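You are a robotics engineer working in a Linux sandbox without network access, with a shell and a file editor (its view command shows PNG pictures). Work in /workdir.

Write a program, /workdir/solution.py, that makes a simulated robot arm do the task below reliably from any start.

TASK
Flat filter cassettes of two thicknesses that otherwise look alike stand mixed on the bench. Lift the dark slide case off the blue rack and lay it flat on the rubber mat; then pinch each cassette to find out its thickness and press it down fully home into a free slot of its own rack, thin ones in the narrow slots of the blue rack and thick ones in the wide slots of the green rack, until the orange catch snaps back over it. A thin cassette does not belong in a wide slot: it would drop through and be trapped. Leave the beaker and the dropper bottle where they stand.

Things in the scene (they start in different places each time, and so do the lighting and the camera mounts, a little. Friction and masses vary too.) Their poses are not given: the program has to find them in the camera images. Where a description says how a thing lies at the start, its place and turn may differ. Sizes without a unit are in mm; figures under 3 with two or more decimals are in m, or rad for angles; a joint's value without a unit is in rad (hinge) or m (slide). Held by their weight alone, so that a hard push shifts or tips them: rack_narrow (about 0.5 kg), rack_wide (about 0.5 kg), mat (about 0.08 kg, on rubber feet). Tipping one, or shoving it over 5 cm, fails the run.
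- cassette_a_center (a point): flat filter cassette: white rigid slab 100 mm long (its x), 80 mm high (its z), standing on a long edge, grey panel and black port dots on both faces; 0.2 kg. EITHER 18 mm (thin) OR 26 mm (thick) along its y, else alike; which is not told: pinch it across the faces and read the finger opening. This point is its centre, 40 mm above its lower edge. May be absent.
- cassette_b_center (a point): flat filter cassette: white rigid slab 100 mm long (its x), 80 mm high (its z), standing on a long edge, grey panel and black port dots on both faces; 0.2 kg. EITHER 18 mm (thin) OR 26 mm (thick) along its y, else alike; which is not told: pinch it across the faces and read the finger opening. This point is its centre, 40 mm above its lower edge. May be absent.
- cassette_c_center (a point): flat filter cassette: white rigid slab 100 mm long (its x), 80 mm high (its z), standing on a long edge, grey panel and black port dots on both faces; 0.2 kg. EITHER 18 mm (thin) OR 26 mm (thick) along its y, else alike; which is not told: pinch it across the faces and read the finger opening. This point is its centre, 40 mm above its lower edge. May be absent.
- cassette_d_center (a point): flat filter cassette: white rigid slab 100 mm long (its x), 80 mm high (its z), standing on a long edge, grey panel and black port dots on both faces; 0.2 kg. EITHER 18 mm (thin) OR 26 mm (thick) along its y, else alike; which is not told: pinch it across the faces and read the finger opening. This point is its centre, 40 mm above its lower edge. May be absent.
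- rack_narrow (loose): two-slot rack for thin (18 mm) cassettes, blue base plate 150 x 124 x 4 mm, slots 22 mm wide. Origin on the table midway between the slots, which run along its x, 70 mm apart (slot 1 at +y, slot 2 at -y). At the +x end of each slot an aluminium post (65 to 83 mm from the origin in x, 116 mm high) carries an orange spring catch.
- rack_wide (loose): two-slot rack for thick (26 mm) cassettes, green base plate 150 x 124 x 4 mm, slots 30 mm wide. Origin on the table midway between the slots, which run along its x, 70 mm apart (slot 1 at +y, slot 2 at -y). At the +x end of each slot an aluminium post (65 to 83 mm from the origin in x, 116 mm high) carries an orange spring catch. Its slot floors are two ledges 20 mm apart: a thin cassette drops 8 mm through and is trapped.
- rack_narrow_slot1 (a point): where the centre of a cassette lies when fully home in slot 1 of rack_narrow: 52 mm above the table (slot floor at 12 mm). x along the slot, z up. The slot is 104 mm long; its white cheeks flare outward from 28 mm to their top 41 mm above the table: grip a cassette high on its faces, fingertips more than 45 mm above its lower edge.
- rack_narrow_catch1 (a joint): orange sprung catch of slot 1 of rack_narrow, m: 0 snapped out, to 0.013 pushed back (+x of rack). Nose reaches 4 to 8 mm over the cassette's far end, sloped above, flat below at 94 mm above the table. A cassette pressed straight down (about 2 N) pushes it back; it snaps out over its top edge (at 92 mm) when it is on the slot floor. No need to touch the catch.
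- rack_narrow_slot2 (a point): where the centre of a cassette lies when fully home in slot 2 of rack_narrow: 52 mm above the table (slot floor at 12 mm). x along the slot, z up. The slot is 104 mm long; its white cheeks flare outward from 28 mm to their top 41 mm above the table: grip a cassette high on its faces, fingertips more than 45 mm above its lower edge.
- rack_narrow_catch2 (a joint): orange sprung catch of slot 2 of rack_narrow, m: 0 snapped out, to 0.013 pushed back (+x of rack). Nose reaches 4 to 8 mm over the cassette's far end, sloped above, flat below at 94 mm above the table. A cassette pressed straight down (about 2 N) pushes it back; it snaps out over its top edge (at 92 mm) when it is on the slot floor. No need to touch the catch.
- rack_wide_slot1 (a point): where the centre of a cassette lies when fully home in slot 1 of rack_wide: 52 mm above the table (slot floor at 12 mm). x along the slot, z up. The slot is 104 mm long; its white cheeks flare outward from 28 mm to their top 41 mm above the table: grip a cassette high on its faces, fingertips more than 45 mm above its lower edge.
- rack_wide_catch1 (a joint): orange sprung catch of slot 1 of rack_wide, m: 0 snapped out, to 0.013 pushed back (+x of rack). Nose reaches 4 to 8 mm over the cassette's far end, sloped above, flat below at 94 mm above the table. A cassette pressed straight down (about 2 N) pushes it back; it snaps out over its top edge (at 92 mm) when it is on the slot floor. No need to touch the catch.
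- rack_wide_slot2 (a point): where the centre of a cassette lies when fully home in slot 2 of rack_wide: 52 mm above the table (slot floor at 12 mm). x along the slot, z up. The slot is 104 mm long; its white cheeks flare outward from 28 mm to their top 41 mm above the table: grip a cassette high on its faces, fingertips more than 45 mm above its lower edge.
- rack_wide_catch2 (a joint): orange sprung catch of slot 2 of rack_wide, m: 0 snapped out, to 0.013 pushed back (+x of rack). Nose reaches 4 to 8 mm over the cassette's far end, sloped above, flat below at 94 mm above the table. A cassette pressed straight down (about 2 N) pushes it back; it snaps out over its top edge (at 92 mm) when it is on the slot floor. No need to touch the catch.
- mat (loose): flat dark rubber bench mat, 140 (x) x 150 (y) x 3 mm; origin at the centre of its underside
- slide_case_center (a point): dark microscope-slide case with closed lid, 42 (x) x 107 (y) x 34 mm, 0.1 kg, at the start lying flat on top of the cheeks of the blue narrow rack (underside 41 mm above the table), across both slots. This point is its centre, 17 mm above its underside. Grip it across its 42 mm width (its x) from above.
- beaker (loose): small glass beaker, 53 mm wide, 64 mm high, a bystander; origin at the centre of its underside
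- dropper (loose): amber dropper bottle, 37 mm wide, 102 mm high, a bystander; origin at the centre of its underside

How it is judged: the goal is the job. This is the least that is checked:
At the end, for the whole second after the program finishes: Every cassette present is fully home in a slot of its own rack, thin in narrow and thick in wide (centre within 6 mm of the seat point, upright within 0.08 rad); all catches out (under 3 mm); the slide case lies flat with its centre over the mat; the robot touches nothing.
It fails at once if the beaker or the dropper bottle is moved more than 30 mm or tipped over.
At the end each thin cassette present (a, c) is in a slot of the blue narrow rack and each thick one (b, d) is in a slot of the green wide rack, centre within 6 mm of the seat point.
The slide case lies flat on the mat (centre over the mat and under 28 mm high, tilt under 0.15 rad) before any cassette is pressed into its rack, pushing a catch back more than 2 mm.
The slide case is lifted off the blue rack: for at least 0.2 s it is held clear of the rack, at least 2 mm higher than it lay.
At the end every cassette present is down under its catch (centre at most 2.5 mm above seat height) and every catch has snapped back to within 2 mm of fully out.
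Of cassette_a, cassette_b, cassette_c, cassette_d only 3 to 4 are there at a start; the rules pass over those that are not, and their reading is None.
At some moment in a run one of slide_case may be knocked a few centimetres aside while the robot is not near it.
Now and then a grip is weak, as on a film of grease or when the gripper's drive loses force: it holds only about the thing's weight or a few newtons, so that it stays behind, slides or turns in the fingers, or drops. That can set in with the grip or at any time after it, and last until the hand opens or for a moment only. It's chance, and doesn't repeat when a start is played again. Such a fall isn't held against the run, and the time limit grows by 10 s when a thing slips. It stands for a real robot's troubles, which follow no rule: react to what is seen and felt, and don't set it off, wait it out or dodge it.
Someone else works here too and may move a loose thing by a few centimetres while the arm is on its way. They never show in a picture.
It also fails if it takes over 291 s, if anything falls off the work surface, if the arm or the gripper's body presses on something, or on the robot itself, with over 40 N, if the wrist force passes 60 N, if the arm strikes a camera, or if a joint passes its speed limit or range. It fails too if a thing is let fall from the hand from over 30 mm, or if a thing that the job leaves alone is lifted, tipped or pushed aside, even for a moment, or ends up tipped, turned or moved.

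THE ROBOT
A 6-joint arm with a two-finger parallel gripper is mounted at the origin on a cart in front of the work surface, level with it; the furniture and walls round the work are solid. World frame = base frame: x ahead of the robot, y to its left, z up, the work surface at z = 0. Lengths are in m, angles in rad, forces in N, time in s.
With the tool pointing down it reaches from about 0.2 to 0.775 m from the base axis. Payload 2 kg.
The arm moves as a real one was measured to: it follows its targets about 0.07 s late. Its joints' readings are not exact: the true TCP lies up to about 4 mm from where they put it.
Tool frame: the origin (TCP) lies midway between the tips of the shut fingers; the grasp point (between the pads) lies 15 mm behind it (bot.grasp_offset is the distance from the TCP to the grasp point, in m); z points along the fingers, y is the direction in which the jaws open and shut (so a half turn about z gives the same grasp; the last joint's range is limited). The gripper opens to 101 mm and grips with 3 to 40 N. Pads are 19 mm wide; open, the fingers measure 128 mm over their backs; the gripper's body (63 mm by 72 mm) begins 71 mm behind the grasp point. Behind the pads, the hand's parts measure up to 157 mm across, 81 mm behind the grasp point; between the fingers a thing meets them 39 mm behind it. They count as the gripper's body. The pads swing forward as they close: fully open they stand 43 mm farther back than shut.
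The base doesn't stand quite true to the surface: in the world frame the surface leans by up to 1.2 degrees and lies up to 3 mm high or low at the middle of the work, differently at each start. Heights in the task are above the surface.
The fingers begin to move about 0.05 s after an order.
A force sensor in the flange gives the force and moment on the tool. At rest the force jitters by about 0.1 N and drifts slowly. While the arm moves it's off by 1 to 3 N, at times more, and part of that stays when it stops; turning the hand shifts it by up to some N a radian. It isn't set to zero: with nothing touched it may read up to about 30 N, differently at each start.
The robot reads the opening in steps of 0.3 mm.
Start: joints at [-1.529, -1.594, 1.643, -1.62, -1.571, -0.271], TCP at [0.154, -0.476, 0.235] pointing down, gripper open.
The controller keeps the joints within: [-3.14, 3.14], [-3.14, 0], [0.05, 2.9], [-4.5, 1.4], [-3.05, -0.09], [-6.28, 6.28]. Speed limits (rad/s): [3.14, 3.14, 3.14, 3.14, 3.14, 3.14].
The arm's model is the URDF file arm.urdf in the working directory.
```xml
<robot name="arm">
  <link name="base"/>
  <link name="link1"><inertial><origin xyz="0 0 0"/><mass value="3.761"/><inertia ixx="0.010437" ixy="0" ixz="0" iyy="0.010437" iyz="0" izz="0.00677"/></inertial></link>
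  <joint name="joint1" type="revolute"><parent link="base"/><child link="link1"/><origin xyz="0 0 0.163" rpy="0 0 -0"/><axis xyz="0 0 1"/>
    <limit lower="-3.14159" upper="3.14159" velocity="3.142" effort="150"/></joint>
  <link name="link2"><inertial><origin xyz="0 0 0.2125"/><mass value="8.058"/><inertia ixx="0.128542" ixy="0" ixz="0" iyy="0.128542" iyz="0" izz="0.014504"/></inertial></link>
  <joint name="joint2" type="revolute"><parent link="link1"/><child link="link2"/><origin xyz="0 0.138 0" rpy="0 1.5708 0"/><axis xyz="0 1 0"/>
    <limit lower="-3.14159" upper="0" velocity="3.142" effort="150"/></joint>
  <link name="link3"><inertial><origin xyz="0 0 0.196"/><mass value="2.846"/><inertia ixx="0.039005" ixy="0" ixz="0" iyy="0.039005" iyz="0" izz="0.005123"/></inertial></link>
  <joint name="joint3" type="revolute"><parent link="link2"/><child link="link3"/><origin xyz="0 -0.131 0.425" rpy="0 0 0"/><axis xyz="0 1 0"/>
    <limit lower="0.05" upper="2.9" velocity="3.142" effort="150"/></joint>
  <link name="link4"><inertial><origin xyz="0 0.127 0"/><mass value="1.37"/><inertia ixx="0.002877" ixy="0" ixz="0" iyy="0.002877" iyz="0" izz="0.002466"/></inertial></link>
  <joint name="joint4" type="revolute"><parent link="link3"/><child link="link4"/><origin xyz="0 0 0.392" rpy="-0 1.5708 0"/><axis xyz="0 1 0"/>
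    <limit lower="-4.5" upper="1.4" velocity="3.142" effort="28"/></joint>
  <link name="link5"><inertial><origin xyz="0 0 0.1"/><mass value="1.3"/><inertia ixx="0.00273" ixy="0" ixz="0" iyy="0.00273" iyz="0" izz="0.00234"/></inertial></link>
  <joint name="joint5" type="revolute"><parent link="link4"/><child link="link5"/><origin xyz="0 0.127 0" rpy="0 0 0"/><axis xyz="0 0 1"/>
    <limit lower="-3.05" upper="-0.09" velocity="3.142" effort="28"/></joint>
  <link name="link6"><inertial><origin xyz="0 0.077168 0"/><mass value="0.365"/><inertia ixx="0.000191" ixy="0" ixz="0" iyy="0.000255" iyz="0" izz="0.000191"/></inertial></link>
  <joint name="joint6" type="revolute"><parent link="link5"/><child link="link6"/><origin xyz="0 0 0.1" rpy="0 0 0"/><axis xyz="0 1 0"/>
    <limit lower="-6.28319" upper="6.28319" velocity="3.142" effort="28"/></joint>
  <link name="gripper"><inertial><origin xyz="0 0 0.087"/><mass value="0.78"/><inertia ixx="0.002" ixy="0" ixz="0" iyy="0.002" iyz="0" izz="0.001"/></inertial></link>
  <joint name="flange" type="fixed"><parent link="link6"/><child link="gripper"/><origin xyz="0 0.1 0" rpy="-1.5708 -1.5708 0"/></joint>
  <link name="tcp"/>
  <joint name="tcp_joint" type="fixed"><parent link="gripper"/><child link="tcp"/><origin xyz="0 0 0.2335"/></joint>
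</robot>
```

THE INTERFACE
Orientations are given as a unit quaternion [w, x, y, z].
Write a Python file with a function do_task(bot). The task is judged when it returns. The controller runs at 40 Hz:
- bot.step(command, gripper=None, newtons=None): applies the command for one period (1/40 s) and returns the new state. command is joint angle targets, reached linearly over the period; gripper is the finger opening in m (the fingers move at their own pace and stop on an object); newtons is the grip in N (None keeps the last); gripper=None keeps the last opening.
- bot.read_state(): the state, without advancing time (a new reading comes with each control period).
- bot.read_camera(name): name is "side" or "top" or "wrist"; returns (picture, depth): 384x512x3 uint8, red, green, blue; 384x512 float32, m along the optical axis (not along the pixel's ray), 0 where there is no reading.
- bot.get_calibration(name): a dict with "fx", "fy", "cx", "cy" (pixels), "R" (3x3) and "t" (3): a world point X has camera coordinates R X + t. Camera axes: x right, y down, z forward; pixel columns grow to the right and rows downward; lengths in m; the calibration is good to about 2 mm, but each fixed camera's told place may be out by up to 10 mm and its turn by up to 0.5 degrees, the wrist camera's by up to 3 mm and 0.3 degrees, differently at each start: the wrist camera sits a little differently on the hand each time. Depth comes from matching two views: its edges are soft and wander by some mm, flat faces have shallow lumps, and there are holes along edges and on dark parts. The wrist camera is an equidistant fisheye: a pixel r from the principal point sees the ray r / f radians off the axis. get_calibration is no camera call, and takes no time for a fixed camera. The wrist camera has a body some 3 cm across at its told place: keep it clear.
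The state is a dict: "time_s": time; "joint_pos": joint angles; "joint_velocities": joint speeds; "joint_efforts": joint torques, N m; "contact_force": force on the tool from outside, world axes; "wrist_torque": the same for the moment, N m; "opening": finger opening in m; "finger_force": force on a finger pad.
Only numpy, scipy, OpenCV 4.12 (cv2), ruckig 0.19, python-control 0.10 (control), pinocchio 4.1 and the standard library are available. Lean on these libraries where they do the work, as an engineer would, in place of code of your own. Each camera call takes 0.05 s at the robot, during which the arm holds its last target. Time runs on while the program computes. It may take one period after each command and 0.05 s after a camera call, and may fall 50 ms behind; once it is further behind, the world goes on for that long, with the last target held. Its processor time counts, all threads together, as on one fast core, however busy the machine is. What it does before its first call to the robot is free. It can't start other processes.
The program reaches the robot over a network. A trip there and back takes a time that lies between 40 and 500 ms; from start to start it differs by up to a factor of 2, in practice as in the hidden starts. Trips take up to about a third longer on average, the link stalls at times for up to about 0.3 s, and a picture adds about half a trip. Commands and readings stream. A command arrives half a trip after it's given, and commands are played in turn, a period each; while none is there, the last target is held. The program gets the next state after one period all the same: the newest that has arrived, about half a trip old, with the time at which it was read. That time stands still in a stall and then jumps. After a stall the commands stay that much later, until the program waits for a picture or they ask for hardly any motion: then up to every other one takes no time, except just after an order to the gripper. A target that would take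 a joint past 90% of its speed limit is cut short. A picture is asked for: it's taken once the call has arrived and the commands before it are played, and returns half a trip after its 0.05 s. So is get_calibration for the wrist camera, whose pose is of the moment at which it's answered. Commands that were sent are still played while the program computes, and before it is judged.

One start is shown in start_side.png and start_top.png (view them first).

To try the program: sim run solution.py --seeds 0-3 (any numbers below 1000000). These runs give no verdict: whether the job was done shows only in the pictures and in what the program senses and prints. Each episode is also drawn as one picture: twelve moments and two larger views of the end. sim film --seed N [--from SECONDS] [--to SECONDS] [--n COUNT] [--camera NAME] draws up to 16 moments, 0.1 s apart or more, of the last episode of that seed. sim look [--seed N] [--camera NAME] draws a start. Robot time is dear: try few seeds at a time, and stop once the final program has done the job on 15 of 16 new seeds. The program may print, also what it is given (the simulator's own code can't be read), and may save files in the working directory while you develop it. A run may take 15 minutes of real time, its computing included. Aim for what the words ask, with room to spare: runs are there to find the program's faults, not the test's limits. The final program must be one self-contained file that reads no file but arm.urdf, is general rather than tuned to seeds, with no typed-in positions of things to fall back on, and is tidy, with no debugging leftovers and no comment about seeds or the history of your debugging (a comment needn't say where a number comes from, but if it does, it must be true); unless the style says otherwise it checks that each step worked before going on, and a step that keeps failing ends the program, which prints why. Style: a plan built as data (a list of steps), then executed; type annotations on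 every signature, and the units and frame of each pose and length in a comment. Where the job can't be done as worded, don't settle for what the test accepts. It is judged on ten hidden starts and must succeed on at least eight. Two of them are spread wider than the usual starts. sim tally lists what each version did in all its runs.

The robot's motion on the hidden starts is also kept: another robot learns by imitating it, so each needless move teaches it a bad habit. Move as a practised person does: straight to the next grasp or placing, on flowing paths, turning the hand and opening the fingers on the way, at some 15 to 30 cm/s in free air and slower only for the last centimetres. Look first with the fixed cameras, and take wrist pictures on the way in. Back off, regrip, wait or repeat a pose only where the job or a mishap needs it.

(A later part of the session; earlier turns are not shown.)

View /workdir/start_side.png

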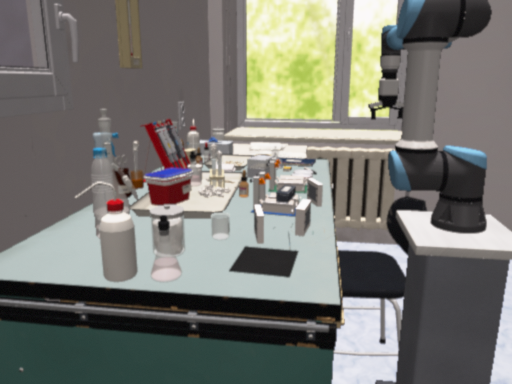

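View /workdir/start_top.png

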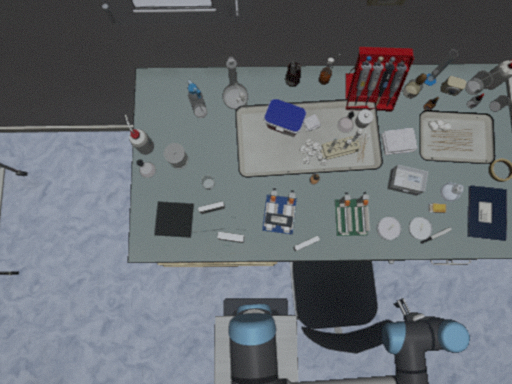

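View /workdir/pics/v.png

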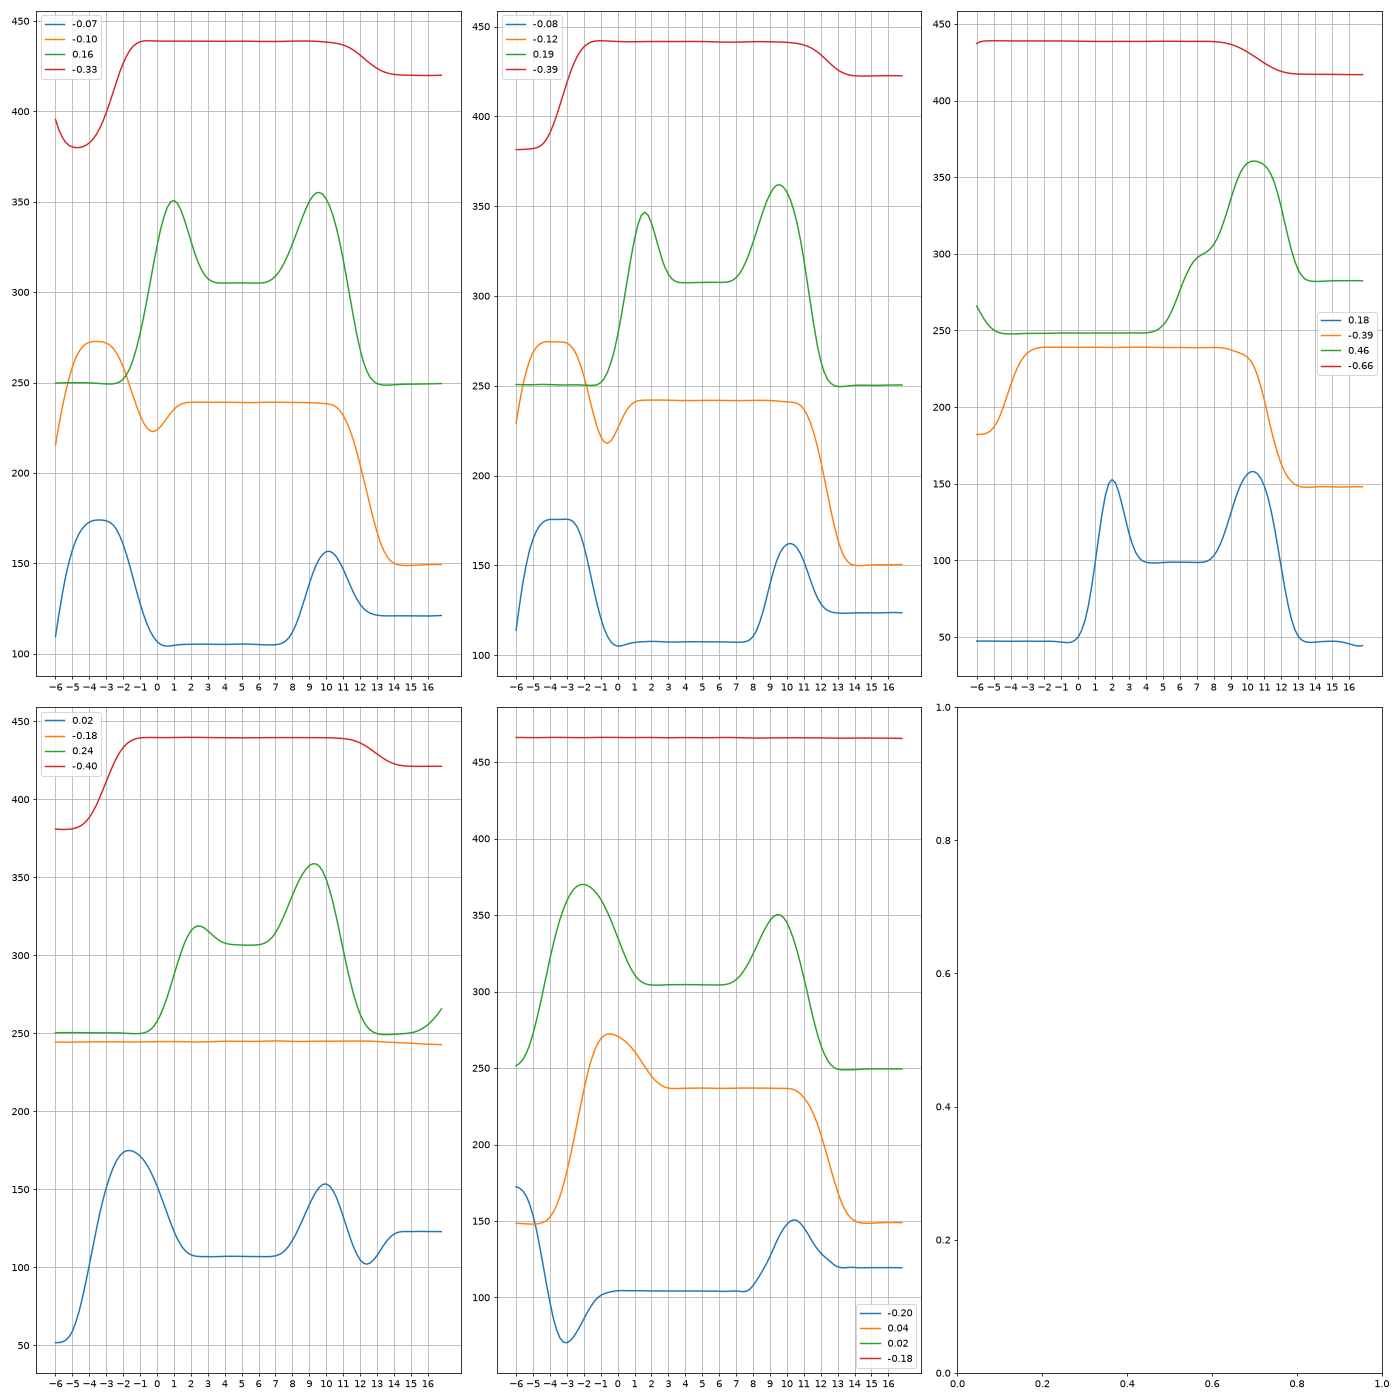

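```bash
cd /workdir; export OMP_NUM_THREADS=1 OPENBLAS_NUM_THREADS=1
python - <<'E'
s=open('dev/p1.py').read()
def rep(a,b):
    global s
    assert s.count(a)==1,a
    s=s.replace(a,b)
def between(a,b,new):
    global s
    i=s.index(a);j=s.index(b,i) if b else len(s);s=s[:i]+new+s[j:]
between('def outline(','def fit_plane','''@dataclass(frozen=True)
class Edge:
    """A straight edge of a thing; m, the thing's frame."""
    start: tuple[float, float, float]
    end: tuple[float, float, float]
    shade: int = 0  # seen from above: 1 brighter on its left, -1 brighter on its right, 0 unknown


def outline(box: Box, z: float, shade: int) -> list[Edge]:
    """The edges of a box at height z (m), anticlockwise from its -y side."""
    corners = [(box[0], box[2], z), (box[1], box[2], z), (box[1], box[3], z), (box[0], box[3], z)]
    return [Edge(corners[i], corners[(i + 1) % 4], shade) for i in range(4)]


''')
rep("vivid = (saturation > 90) &","vivid = (saturation > np.median(saturation[level]) + 45) &")
between('    def faces(','    def match(','''    def faces(self, mask: Array) -> list[Face]:
        """The upturned face in each patch of the mask."""
        _, labels, stats, _ = cv2.connectedComponentsWithStats(mask.astype(np.uint8))
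        found = []
        for label in 1 + np.flatnonzero(stats[1:, cv2.CC_STAT_AREA] > (300 if self.camera.fisheye else 40)):
            left, top, columns, rows = stats[label, :4]
            window = np.s_[top:top + rows, left:left + columns]
            take = self.flattest_part if self.camera.fisheye else self.levelled
            frame, spots = take(self.points[window], labels[window] == label)
            if len(spots) < 40 or frame[2, 2] < 0.7:
                continue
            (x, y), (length, width), degrees = cv2.minAreaRect(spots.astype(np.float32))
            if length < width:
                length, width, degrees = width, length, degrees + 90
            frame = frame @ pose(x, y, 0.0, np.radians(degrees))
            found.append(Face(self.bench @ frame, length, width, frame[2, 3]))
        return found

    def flattest_part(self, points: Array, patch: Array) -> tuple[Pose, Array]:
        """A patch's largest flat part: its plane (bench frame) and its points in that plane (m)."""
        frame = plane_frame(fit_plane(points[patch], 0.7 * self.camera.tolerance))
        local = apply(inverse(frame), points)
        flat = patch & (np.abs(local[..., 2]) < self.camera.tolerance)
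        kernel = np.ones((5, 5), np.uint8)
        solid = cv2.morphologyEx(flat.astype(np.uint8), cv2.MORPH_CLOSE, kernel)
        solid = cv2.morphologyEx(solid, cv2.MORPH_OPEN, kernel, borderValue=0)
        _, parts = cv2.connectedComponents(solid)
        largest = 1 + np.argmax(np.bincount(parts.ravel(), minlength=2)[1:])
        return frame, local[flat & (parts == largest), :2]

    def levelled(self, points: Array, patch: Array) -> tuple[Pose, Array]:
        """As flattest_part, for depth too coarse to show a slope: the rays meet a level plane."""
        level = np.percentile(points[patch, 2], 70)
        eye = apply(inverse(self.bench), self.eye[:3, 3])
        rays = points[patch] - eye
        return pose(z=level), eye[:2] + rays[:, :2] * (level - eye[2]) / rays[:, 2:]

''')
rep("def fit_edges(self, edges: list[Array]","def fit_edges(self, edges: list[Edge]")
rep("a thing's edges (2x3 each; m, its own frame) lie","a thing's edges lie")
rep("runs = [np.linspace(a, b, int(np.linalg.norm(b - a) / pitch) + 1)[1:-1] for a, b in edges]","runs = [np.linspace(e.start, e.end, int(math.dist(e.start, e.end) / pitch) + 1)[1:-1] for e in edges]\n        shades = np.concatenate([np.full(len(run), edge.shade) for run, edge in zip(runs, edges)])")
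rep("            contrast = np.linalg.norm(profile[:, 2:] - profile[:, :-2], axis=2)\n","            rise = profile[:, 2:] - profile[:, :-2]\n            contrast = np.linalg.norm(rise, axis=2) * (rise.sum(axis=2) * shades[:, None] >= 0)\n")
rep("from collections.abc","import math\nfrom collections import Counter\nfrom collections.abc")
between('def rack_edges','def match_rack','''def rack_edges(thickness: float) -> list[Edge]:
    """Plate, post tops and cheek rims of the rack for cassettes of this thickness (m)."""
    rim = thickness / 2 + 0.0137
    edges = outline(PLATE, PLATE_TOP - 0.001, -1)
    for y, post in zip(SLOT_Y, POSTS):
        edges += outline(post, POST_TOP, 1) + outline((-0.046, 0.046, y - rim, y + rim), CHEEK_TOP - 0.0007, 1)[::2]
    return edges


''')
rep("if area > 0.002:","if area > 0.001:")
rep("length < 0.1:","length < 0.15:")
between('def find_standing',None,'''def find_standing(view: View) -> list[Pose]:
    """The cassettes that stand on the bench."""
    band = 0.004 + 3 * view.camera.tolerance
    tops = view.faces(view.between(CASSETTE_HEIGHT - band, CASSETTE_HEIGHT + band) & (view.brightness > 0.8))
    return [view.on_bench(top.pose) @ pose(z=CASSETTE_HEIGHT) for top in tops
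            if top.measures(CASSETTE_LENGTH, (THIN + THICK) / 2, 0.006 + view.camera.tolerance)
            and top.height < CASSETTE_HEIGHT + 0.007]


def find_held_top(view: View, hand: Pose, width: float) -> Face:
    """The top of the thing of this width (m) that is between the fingers, heading as the hand does."""
    local = apply(inverse(hand), view.world)
    gap = inside(local, (-0.08, 0.08, -width / 2, width / 2), 0.003) & (np.abs(local[..., 2] - 0.02) < 0.045)
    tops = [top for top in view.faces(view.valid & gap & ~view.colours["orange"]) if top.length > 0.05]
    if not tops:
        raise StepFailed("nothing is seen between the fingers")
    top = max(tops, key=lambda face: face.length)
    top.pose = facing(top.pose, coordinates(hand)[3])
    return top


def measure_held(view: View, hand: Pose, thickness: float) -> Pose:
    """The exact pose of the held cassette, in the hand frame."""
    top = find_held_top(view, hand, thickness)
    end, side, bottom = CASSETTE_LENGTH / 2, thickness / 2, -CASSETTE_HEIGHT
    x, y, z, _, pitch, _ = coordinates(inverse(hand) @ top.pose @ pose(x=top.length / 2))
    guess = hand @ pose(x, y, z, pitch=pitch) @ pose(x=-end)
    edges = outline((-end, end, -side, side), 0.0, 1)[:3] + [Edge((end, -side, bottom), (end, side, bottom))]
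    edges += [Edge((end, s, 0.0), (end, s, bottom)) for s in (-side, side)]
    cassette, length = view.fit_edges(edges, guess, np.array([0.005, 0.005, 0.0005, 0.002, 0.02, 0.002]))
    if length < 0.06:
        raise StepFailed("the held cassette cannot be made out")
    return inverse(hand) @ cassette


def catch_travel(view: View, slot: Pose) -> float:
    """How far the catch of a slot (its pose on the bench) is pushed back, m."""
    along = np.arange(0.030, 0.064, 0.0002)
    line = np.dstack(np.broadcast_arrays(along, np.linspace(-0.004, 0.004, 9)[:, None], NOSE_LEVEL))
    orange = cv2.remap(view.colours["orange"].astype(np.float32), view.pixels(slot, line).astype(np.float32),
                       None, cv2.INTER_LINEAR).mean(axis=0) > 0.5
    return float(along[np.argmax(orange) if orange.any() else -1] - NOSE_X)


def crowding(view: View, hand: Pose, opening: float) -> int:
    """How many pixels of the things on the bench lie in the way down of the open fingers.

    `hand` is where the hand would stop and `opening` its finger opening, m."""
    steady = cv2.morphologyEx(view.depth, cv2.MORPH_GRADIENT, np.ones((3, 3), np.uint8)) < 0.008
    points = apply(inverse(hand), view.world[steady & view.between(0.01, POST_TOP + 0.005)])
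    above_tips = points[:, 2] - setback(opening)
    backs = opening / 2 + np.interp(above_tips, (0.020, 0.030, 0.045), (0.016, 0.023, 0.031))
    across = np.abs(points[:, 1])
    return int(np.sum((above_tips > -0.003) & (np.abs(points[:, 0]) < 0.017) & (across > opening / 2 - 0.002)
                      & (across < backs)))
''')
rep("REACH = ","NOSE_X, NOSE_LEVEL = 0.044, 0.096  # tip of a catch that is out\nREACH = ")
rep('''def fit_plane(''','''def setback(opening: float) -> float:
    """How far behind the TCP the fingertips stand at this opening (m): they swing on an arc."""
    return 0.055 - math.sqrt(0.055 ** 2 - (opening / 2 + 0.003) ** 2)


def fit_plane(''')
rep('''

class StepFailed''','''RACK_FOR = {THIN: "blue", THICK: "green"}

# How things are held.
CASSETTE_BITE, CASE_BITE = 0.031, 0.024  # from a thing's top down to the fingertips, m
CASSETTE_OPENING, CASE_OPENING = 0.046, 0.064  # on the way to a grasp, m
CARRY_GRIP, PRESS_GRIP = 25.0, 14.0  # N; the lighter one slips long before the wrist is overloaded

# How the arm moves.
PERIOD = 1 / 40  # s
TRAVEL, APPROACH, ENTER, CREEP = 0.28, 0.15, 0.07, 0.018  # m/s
TURN_RATE = 1.4  # rad/s
BLEND = 0.45  # time over which starts, corners and stops are rounded, s
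CLEARANCE = 0.140  # above the bench for the fingertips or the load while travelling, m
ATTEMPTS = 4  # failures of one step that end the program


class StepFailed''')
s+='''

# ---------------------------------------------------------------- moving

@dataclass(frozen=True)
class Waypoint:
    hand: Pose
    speed: float  # on the way to it, m/s
    opening: float | None = None  # ordered on setting out for it, m
    grip: float | None = None  # ordered on setting out for it, N


class Arm:
    """The robot, commanded and read in terms of the hand frame."""

    def __init__(self, bot: Any) -> None:
        self.model = pin.buildModelFromUrdf("arm.urdf")
        self.data = self.model.createData()
        self.tcp = self.model.getFrameId("tcp")
        self.bot = bot
        self.state: dict[str, Any] = bot.read_state()
        self.target = np.array(self.state["joint_pos"])  # the last command, rad
        self.pushes: deque[float] = deque([self.state["contact_force"][2]], maxlen=3)  # world z, N
        self.top_camera = Camera(bot.get_calibration("top"), fisheye=False)
        self.wrist_camera = Camera(bot.get_calibration("wrist"), fisheye=True)
        self.mount = inverse(self.hand) @ self.wrist_camera.told  # wrist camera, hand frame

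    def forward(self, joints: Array) -> Pose:
        """The hand's pose at these joint angles (rad)."""
        pin.framesForwardKinematics(self.model, self.data, joints)
        return self.data.oMf[self.tcp].homogeneous @ pose(roll=np.pi)

    def solve(self, hand: Pose, joints: Array) -> Array:
        """The joint angles (rad) for a hand pose, found from those of a pose close by."""
        flip = pose(roll=np.pi)
        for _ in range(10):
            error = pin.log6(pin.SE3(flip @ inverse(self.forward(joints)) @ hand @ flip)).vector
            if np.abs(error).max() < 1e-5:
                if np.all(joints > self.model.lowerPositionLimit) and np.all(joints < self.model.upperPositionLimit):
                    return joints
                break
            joints = joints + np.linalg.solve(pin.computeFrameJacobian(self.model, self.data, joints, self.tcp), error)
        raise StepFailed("the way leads out of the arm's reach")

    @property
    def hand(self) -> Pose:
        """Where the joint readings put the hand."""
        return self.forward(np.array(self.state["joint_pos"]))

    @property
    def opening(self) -> float:
        """Finger opening, m."""
        return self.state["opening"]

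    @property
    def push(self) -> float:
        """Upward force on the tool, N, free of single spikes but with the sensor's offset."""
        return float(np.median(self.pushes))

    def step(self, opening: float | None = None, grip: float | None = None) -> None:
        """Send the target for one period, with any order for the fingers (m, N)."""
        self.state = self.bot.step(self.target, gripper=opening, newtons=grip)
        self.pushes.append(self.state["contact_force"][2])

    def route(self, waypoints: list[Waypoint]) -> tuple[Array, list[Waypoint]]:
        """Straight legs through the waypoints: per period, the hand's coordinates and the leg's goal."""
        samples, goals = [coordinates(self.forward(self.target))[None]], [waypoints[0]]
        for waypoint in waypoints:
            start = samples[-1][-1]
            change = coordinates(waypoint.hand) - start
            change[3:] = wrap(change[3:])
            seconds = max(np.linalg.norm(change[:3]) / waypoint.speed, np.linalg.norm(change[3:]) / TURN_RATE)
            count = max(1, round(seconds / PERIOD))
            samples.append(np.linspace(start, start + change, count + 1)[1:])
            goals += [waypoint] * count
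        return np.vstack(samples), goals

    def move(self, waypoints: list[Waypoint], force: float = 20.0, lost: Callable[[], bool] = lambda: False) -> bool:
        """Flow through the waypoints, with rounded corners, and stop at the last.

        Halts and returns True when something pushes the tool up with more than `force` (N).
        Brakes smoothly once `lost` says that the load is gone."""
        path, goals = self.route(waypoints)
        weights = np.hanning(round(BLEND / PERIOD) + 2)[1:-1]
        recent = deque([path[0]] * len(weights), maxlen=len(weights))
        zero, last, tick = self.push, len(path) - 1, 0
        while tick < last + len(weights):
            recent.append(path[min(tick, last)])
            goal = goals[int(np.clip(tick - len(weights) // 2, 0, last))]
            self.target = self.solve(pose(*np.average(recent, axis=0, weights=weights)), self.target)
            self.step(goal.opening, goal.grip)
            if self.push - zero > force:
                return True
            if lost():
                last = min(last, tick)
            tick += 1
        return False

    def settle(self) -> None:
        """Wait until the readings have caught up with the target."""
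        for _ in range(20):
            self.step()
            if np.abs(self.state["joint_velocities"]).max() < 0.02 and np.abs(self.state["joint_pos"] - self.target).max() < 0.004:
                break

    def close(self, grip: float) -> float:
        """Close the fingers with a force (N) and return the opening at which they stop, m."""
        before = self.opening
        openings: deque[tuple[float, float]] = deque(maxlen=4)  # (s, m)
        for _ in range(80):
            self.step(0.0, grip)
            if not openings or self.state["time_s"] > openings[-1][0]:
                openings.append((self.state["time_s"], self.opening))
            if len(openings) == openings.maxlen and abs(openings[0][1] - self.opening) < 0.0004 and self.opening < before - 0.002:
                break
        return self.opening

    def release(self, opening: float) -> None:
        """Open the fingers towards `opening` (m) until they are clear of what they held."""
        clear = min(opening - 0.001, self.opening + 0.005)
        for _ in range(60):
            self.step(opening)
            if self.opening > clear:
                return
        raise StepFailed("the fingers do not open")

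    def wrist_view(self) -> View:
        self.settle()
        picture, depth = self.bot.read_camera("wrist")
        self.state = self.bot.read_state()
        return View(self.wrist_camera, self.hand @ self.mount, picture, depth)

    def top_view(self, correction: Pose) -> View:
        """A picture from the top camera, whose told pose is shifted by `correction`."""
        return View(self.top_camera, correction @ self.top_camera.told, *self.bot.read_camera("top"))


# ---------------------------------------------------------------- the job

class Job:
    """What is known of the bench, and the actions that the plan is made of."""

    def __init__(self, arm: Arm) -> None:
        self.arm = arm
        self.home = arm.hand  # out of the top camera's way
        self.correction: Pose = np.eye(4)  # from where the top camera sees things to where the hand finds them
        view = arm.top_view(self.correction)
        self.bench = view.bench
        self.racks = {colour: find_rack(view, colour) for colour in RACK_FOR.values()}
        self.free_slots = {colour: list(SLOT_Y) for colour in self.racks}  # y in the rack frame, m
        self.mat = find_mat(view, None)
        self.case = self.locate_case(view)
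        self.cassettes = find_standing(view)  # those still to be racked
        self.load: float | None = None  # width of the thing in the hand, m
        self.slot_y = 0.0  # the slot that the held cassette goes to; m, rack frame
        self.held: Pose = np.eye(4)  # the held cassette, hand frame

    def locate_case(self, view: View) -> Pose:
        lids = find_cases(view)
        if not lids:
            raise StepFailed("the slide case is not in sight")
        return min((lid.pose for lid in lids), key=lambda lid: distance(lid, self.racks["blue"]))

    def dropped(self) -> bool:
        return self.load is not None and self.arm.opening < self.load - 0.006

    def check_load(self) -> None:
        if self.dropped():
            self.load = None
            raise StepFailed("it slipped out of the fingers")

    def level(self, frame: Pose, height: float) -> Pose:
        """The upright pose over `frame` at a height (m) above the bench."""
        x, y, _, yaw, _, _ = coordinates(inverse(self.bench) @ frame)
        return self.bench @ pose(x, y, height, yaw)

    def travel(self, goal: Pose, height: float, opening: float | None = None) -> None:
        """Rise clear of everything and go to a height (m above the bench) over the goal."""
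        start = self.arm.forward(self.arm.target)
        rise = height - 0.01 - (inverse(self.bench) @ start)[2, 3]
        way = [Waypoint(pose(*self.bench[:3, 2] * rise) @ start, TRAVEL)] if rise > 0.005 else []
        if self.arm.move(way + [Waypoint(self.level(goal, height), TRAVEL, opening)], lost=self.dropped):
            raise StepFailed("the hand ran into something")
        self.check_load()

    def look(self, guess: Pose, height: float, opening: float | None, find: Callable[[View, Pose], Pose]) -> tuple[Pose, View]:
        """Go over a thing and find it with the wrist camera; follow it if it has been moved far."""
        for _ in range(3):
            self.travel(guess, height, opening)
            view = self.arm.wrist_view()
            self.bench = view.bench
            self.check_load()
            found = facing(find(view, guess), coordinates(guess)[3])
            if distance(found, guess) < 0.035:
                return found, view
            guess = found
        raise StepFailed("it does not stay in one place")

    def grasp(self, view: View, top: Pose, width: float, bite: float, opening: float) -> float:
        """Come down on a thing's top and pinch it `bite` (m) deep; returns the opening then, m.

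        The fingers open less, or take it off centre, where a neighbour is in their way."""
        options = [(top @ pose(x=shift, z=-bite - setback(width)), gap)
                   for shift in (0.0, -0.01, 0.01, -0.02, 0.02) for gap in (opening, opening - 0.01)]
        hand, gap = next((option for option in options if crowding(view, *option) < 15), (None, None))
        if hand is None:
            raise StepFailed("there is no room for the fingers")
        way = [Waypoint(hand @ pose(z=bite + 0.015), APPROACH, gap), Waypoint(hand, 0.7 * APPROACH)]
        if self.arm.move(way, force=8.0):
            raise StepFailed("the fingers came down on something")
        return self.arm.close(CARRY_GRIP)

    def lift_case(self) -> None:
        def find(view: View, guess: Pose) -> Pose:
            return self.locate_case(view)

        guess = facing(self.case, coordinates(self.arm.hand)[3])
        self.case, view = self.look(guess, CLEARANCE, CASE_OPENING, find)
        self.align_cameras(view)
        width = self.grasp(view, self.case, CASE_WIDTH, CASE_BITE, CASE_OPENING)
        if abs(width - CASE_WIDTH) > 0.005:
            self.arm.release(CASE_OPENING)
            raise StepFailed(f"the fingers closed to {width * 1000:.0f} mm")
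        self.load = CASE_WIDTH

    def align_cameras(self, view: View) -> None:
        """Shift all that the top camera saw by its error at the blue rack."""
        rack = measure_rack(view, "blue", THIN, self.racks["blue"])
        if distance(rack, self.racks["blue"]) < 0.025:
            shift = pose(*(rack[:3, 3] - self.racks["blue"][:3, 3]))
            self.correction = shift @ self.correction
            self.mat, self.racks["green"] = shift @ self.mat, shift @ self.racks["green"]
            self.cassettes = [shift @ cassette for cassette in self.cassettes]
        self.racks["blue"] = rack

    def lay_case(self) -> None:
        def find(view: View, guess: Pose) -> Pose:
            self.mat = find_mat(view, self.mat)
            return self.mat @ pose(yaw=coordinates(guess)[3] - coordinates(self.mat)[3])

        guess = self.mat @ pose(yaw=coordinates(self.arm.hand)[3] - coordinates(self.mat)[3])
        spot, view = self.look(guess, CLEARANCE + CASE_HEIGHT - CASE_BITE - 0.005, None, find)
        lid = inverse(self.arm.hand) @ find_held_top(view, self.arm.hand, CASE_WIDTH).pose
        x, _, z, _, pitch, _ = coordinates(lid)
        down = spot @ pose(z=MAT_TOP + CASE_HEIGHT) @ inverse(pose(x=x, z=z, pitch=pitch))
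        way = [Waypoint(pose(z=0.06) @ down, TRAVEL), Waypoint(pose(z=0.006) @ down, APPROACH, grip=PRESS_GRIP),
               Waypoint(pose(z=-0.012) @ down, 1.3 * CREEP)]
        touched = self.arm.move(way, force=4.0, lost=self.dropped)
        self.check_load()
        print('case', touched, coordinates(inverse(down) @ self.arm.hand).round(4), coordinates(lid).round(4))  #DBG
        view = self.arm.wrist_view()
        lid = find_held_top(view, self.arm.hand, CASE_WIDTH)
        print('lid', lid.height, lean(lid.pose, view.bench))  #DBG
        if lid.height > MAT_TOP + CASE_HEIGHT + 0.008:
            raise StepFailed("the case is not down on the mat")
        self.arm.release(CASE_OPENING)
        self.load, self.case = None, lid.pose

    def pinch_cassette(self) -> None:
        def find(view: View, guess: Pose) -> Pose:
            near = [top for top in find_standing(view) if distance(top, guess) < 0.09]
            if not near:
                raise StepFailed("the cassette is not where it was")
            return min(near, key=lambda top: distance(top, guess))

        guess = min(self.cassettes, key=lambda top: distance(top, self.arm.hand))
        heading = np.mean([coordinates(frame)[3] for frame in (self.arm.hand, *self.racks.values())])
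        top, view = self.look(facing(guess, heading), CLEARANCE - 0.01, CASSETTE_OPENING, find)
        width = self.grasp(view, top, THICK, CASSETTE_BITE, CASSETTE_OPENING)
        thickness = min(RACK_FOR, key=lambda nominal: abs(nominal - 0.001 - width))
        print('pinch', width, coordinates(inverse(guess) @ top)[:4].round(4))  #DBG
        if abs(thickness - 0.001 - width) > 0.003:
            self.arm.release(CASSETTE_OPENING)
            raise StepFailed(f"the fingers closed to {width * 1000:.0f} mm")
        self.load = thickness
        self.cassettes.pop(int(np.argmin([distance(top, other) for other in self.cassettes])))

    def slot(self) -> Pose:
        """The held cassette's slot, at the level of the bench."""
        return self.racks[RACK_FOR[self.load]] @ pose(y=self.slot_y)

    def see_slot(self, view: View, guess: Pose | None = None) -> Pose:
        colour = RACK_FOR[self.load]
        self.racks[colour] = measure_rack(view, colour, self.load, self.racks[colour])
        return self.slot()

    def carry_cassette(self) -> None:
        rack, free = self.racks[RACK_FOR[self.load]], self.free_slots[RACK_FOR[self.load]]
        if not free:
            raise StepFailed("its rack is full")
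        self.slot_y = min(free, key=lambda y: distance(rack @ pose(y=y), self.arm.hand))
        g = self.slot()  #DBG
        _, view = self.look(self.slot(), CLEARANCE + CASSETTE_HEIGHT - CASSETTE_BITE, None, self.see_slot)
        self.held = measure_held(view, self.arm.hand, self.load)
        print('held', coordinates(self.held).round(4), 'slot', coordinates(inverse(g) @ self.slot()).round(4))  #DBG

    def press_cassette(self) -> None:
        def lower_edge_at(height: float) -> Pose:
            return self.slot() @ pose(z=height + CASSETTE_HEIGHT) @ inverse(self.held)

        way = [Waypoint(lower_edge_at(POST_TOP), APPROACH), Waypoint(lower_edge_at(CHEEK_TOP + 0.004), 0.8 * APPROACH),
               Waypoint(lower_edge_at(SLOT_FLOOR + 0.005), ENTER, grip=PRESS_GRIP),
               Waypoint(lower_edge_at(SLOT_FLOOR - 0.008), CREEP)]
        touched = self.arm.move(way, force=7.0, lost=self.dropped)
        self.check_load()
        view = self.arm.wrist_view()
        g = self.slot()  #DBG
        slot = self.see_slot(view)
        top = find_held_top(view, self.arm.hand, self.load)
        print('press', touched, coordinates(inverse(lower_edge_at(SLOT_FLOOR)) @ self.arm.hand)[:3].round(4), 'rack', coordinates(inverse(g) @ slot).round(4))  #DBG
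        print('   top', round(top.height, 4), coordinates(inverse(slot) @ top.pose).round(4), 'catch', round(catch_travel(view, slot), 4))  #DBG
        self.arm.release(CASSETTE_OPENING)
        self.free_slots[RACK_FOR[self.load]].remove(self.slot_y)
        self.load = None

    def withdraw(self) -> None:
        self.travel(self.arm.hand, CLEARANCE + 0.02)


@dataclass(frozen=True)
class Step:
    name: str
    action: Callable[[Job], None]
    since_grasp: int = 0  # how many steps back its load was picked up


def make_plan(cassettes: int) -> list[Step]:
    plan = [Step("lift the slide case", Job.lift_case), Step("lay the slide case on the mat", Job.lay_case, 1)]
    for number in range(1, cassettes + 1):
        plan += [Step(f"pinch cassette {number}", Job.pinch_cassette),
                 Step(f"carry cassette {number} to its rack", Job.carry_cassette, 1),
                 Step(f"press cassette {number} home", Job.press_cassette, 2)]
    return plan + [Step("withdraw", Job.withdraw)]


def do_task(bot: Any) -> None:
    job = Job(Arm(bot))
    for step in make_plan(len(job.cassettes)):
        print(f"{job.arm.state['time_s']:.1f}", step.name)
        try:
            step.action(job)
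        except StepFailed as e:
            print("FAILED", e)
            return
'''
rep("from collections import Counter","from collections import Counter, deque")
open('solution.py','w').write(s)
E
cat > dev/logged.py <<'E'
import sys,pickle,os,time,traceback,numpy as np
sys.path.insert(0,'/workdir')
import solution
np.set_printoptions(suppress=True,linewidth=200)
class W:
    def __init__(s,b): s.b=b;s.log=[];s.pics=[];s.cal={};s.grasp_offset=b.grasp_offset
    def step(s,q,gripper=None,newtons=None):
        r=s.b.step(q,gripper=gripper,newtons=newtons);s.log.append((np.array(q),gripper,newtons,r));return r
    def read_state(s): return s.b.read_state()
    def get_calibration(s,n): s.cal[n]=s.b.get_calibration(n);s.cal[n+'q']=s.b.read_state()['joint_pos'];return s.cal[n]
    def read_camera(s,n):
        r=s.b.read_camera(n);s.pics.append((n,*r,s.b.read_state()));return r
def do_task(bot):
    w=W(bot)
    try: solution.do_task(w)
    except Exception: print(traceback.format_exc())
    tag=int(w.cal['top']['fx']*1e4)%1000000;print('log',tag)
    pickle.dump((w.cal,w.log,w.pics),open(f'/workdir/data/run_{tag}.pkl','wb'))
E
sed -i 's/from p1 import \*/sys.path.insert(0,".");from solution import */; s/for a,b in edges:/for a,b in [(e.start,e.end) for e in edges]:/; s/,0),(\(0,255,255\|0,255,0\|255,0,255\))/,0,0),(\1)/g' dev/t1.py; sed -i 's/,0)+outline/,0,0)+outline/; s/,-.08),/,-.08,0),/' dev/t2.py; rm pics/v*.png; python dev/t1.py; python dev/t2.py | grep -v -e ' cas '
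```

```text
0.014 0.188 0.224 [] 3
0.011 0.196 0.226 [] 3
0.01 0.181 0.216 [] 4
0.011 0.179 0.212 [(0.106, 0.041, np.float64(0.072))] 3
0.01 0.183 0.215 [(0.101, 0.038, np.float64(0.069))] 3
0.01 0.182 0.215 [] 3
0.012 0.183 0.218 [] 4
0.01 0.189 0.221 [] 4
0.01 0.178 0.208 [(0.105, 0.042, np.float64(0.072))] 4
0.01 0.182 0.219 [(0.103, 0.04, np.float64(0.072))] 3
0.012 0.186 0.219 [(0.1, 0.04, np.float64(0.071))] 4
0.01 0.18 0.212 [] 3
0.01 0.182 0.213 [(0.096, 0.035, np.float64(0.075))] 4
0.01 0.179 0.212 [(0.104, 0.039, np.float64(0.071))] 3
0.01 0.179 0.213 [(0.106, 0.038, np.float64(0.071))] 4
0.011 0.178 0.21 [] 3
0.011 0.177 0.207 [] 3
0.01 0.174 0.207 [] 4
0.01 0.184 0.217 [] 3
0.011 0.186 0.224 [] 3
0.012 0.187 0.221 [(0.107, 0.041, np.float64(0.077))] 4
0 0.033
  rack [ 0.5104 -0.3283  0.0027 -0.1375 -0.0057  0.0105] [-0.0025 -0.1375  0.0023  0.0001] 0.082
  case [ 0.495  -0.332   0.0791  1.4206 -0.0097 -0.0073] 0.10551131516695023 0.041266754269599915 0.07410590684839412
1 0.021
  rack [ 0.5078 -0.3293  0.0012 -0.135   0.0055  0.0131] [-0.004  -0.1351  0.0049  0.0013] 0.063
  case [ 0.4953 -0.3321  0.0792  1.4056 -0.0089  0.011 ] 0.105012908577919 0.0420333594083786 0.07409084742447943
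2 0.018
  rack [ 0.6103  0.0146  0.0055 -0.1821  0.0024  0.014 ] [-0.0038 -0.1822  0.0048 -0.0001] 0.071
  case [ 0.4924 -0.3271  0.0779  1.4177 -0.0135  0.0119] 0.10878415405750275 0.04115696996450424 0.07373088361002259
3 0.017
  rack [ 0.6105  0.0143  0.0056 -0.1816  0.0028  0.0117] [-0.0035 -0.1817  0.0068 -0.0024] 0.067
4 0.017
5 0.017
  rack [ 0.6112  0.0122  0.006  -0.184   0.0049  0.0086] [-0.0029 -0.184   0.0044  0.002 ] 0.066
6 0.017
7 0.021
8 0.018
  held [-0.0044  0.0008  0.0261  0.0004  0.0021  0.0013] 0.024 [-0.0033  0.0008  0.0259 -0.0505 -0.0018  0.0014]
9 0.017
  held [-0.0046  0.0008  0.0242 -0.     -0.0212  0.0011] 0.021 [-0.0036 -0.0004  0.0241 -0.0328 -0.0247  0.0058]
10 0.017
  rack [ 0.6101  0.0146  0.0047 -0.1837  0.0014  0.0151] [-0.0046 -0.1838  0.0045  0.0005] 0.062
  held [-0.0046  0.0008  0.024  -0.0009 -0.0231  0.0008] 0.024 [-0.004  -0.0016  0.024   0.1192 -0.0265  0.0004]
11 0.018
  rack [ 0.6112  0.0148  0.006  -0.1835 -0.0014  0.0146] [-0.0036 -0.1836  0.0025  0.0001] 0.063
  case [ 0.4932 -0.3262  0.0781  1.4391 -0.0108  0.0039] 0.10493679344654083 0.04195784777402878 0.07396274526809572
  held [-0.0046  0.0009  0.024  -0.0006 -0.0223  0.0005] 0.021 [-0.0036  0.0009  0.024  -0.0322 -0.0261 -0.0005]
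```

View /workdir/pics/v.png

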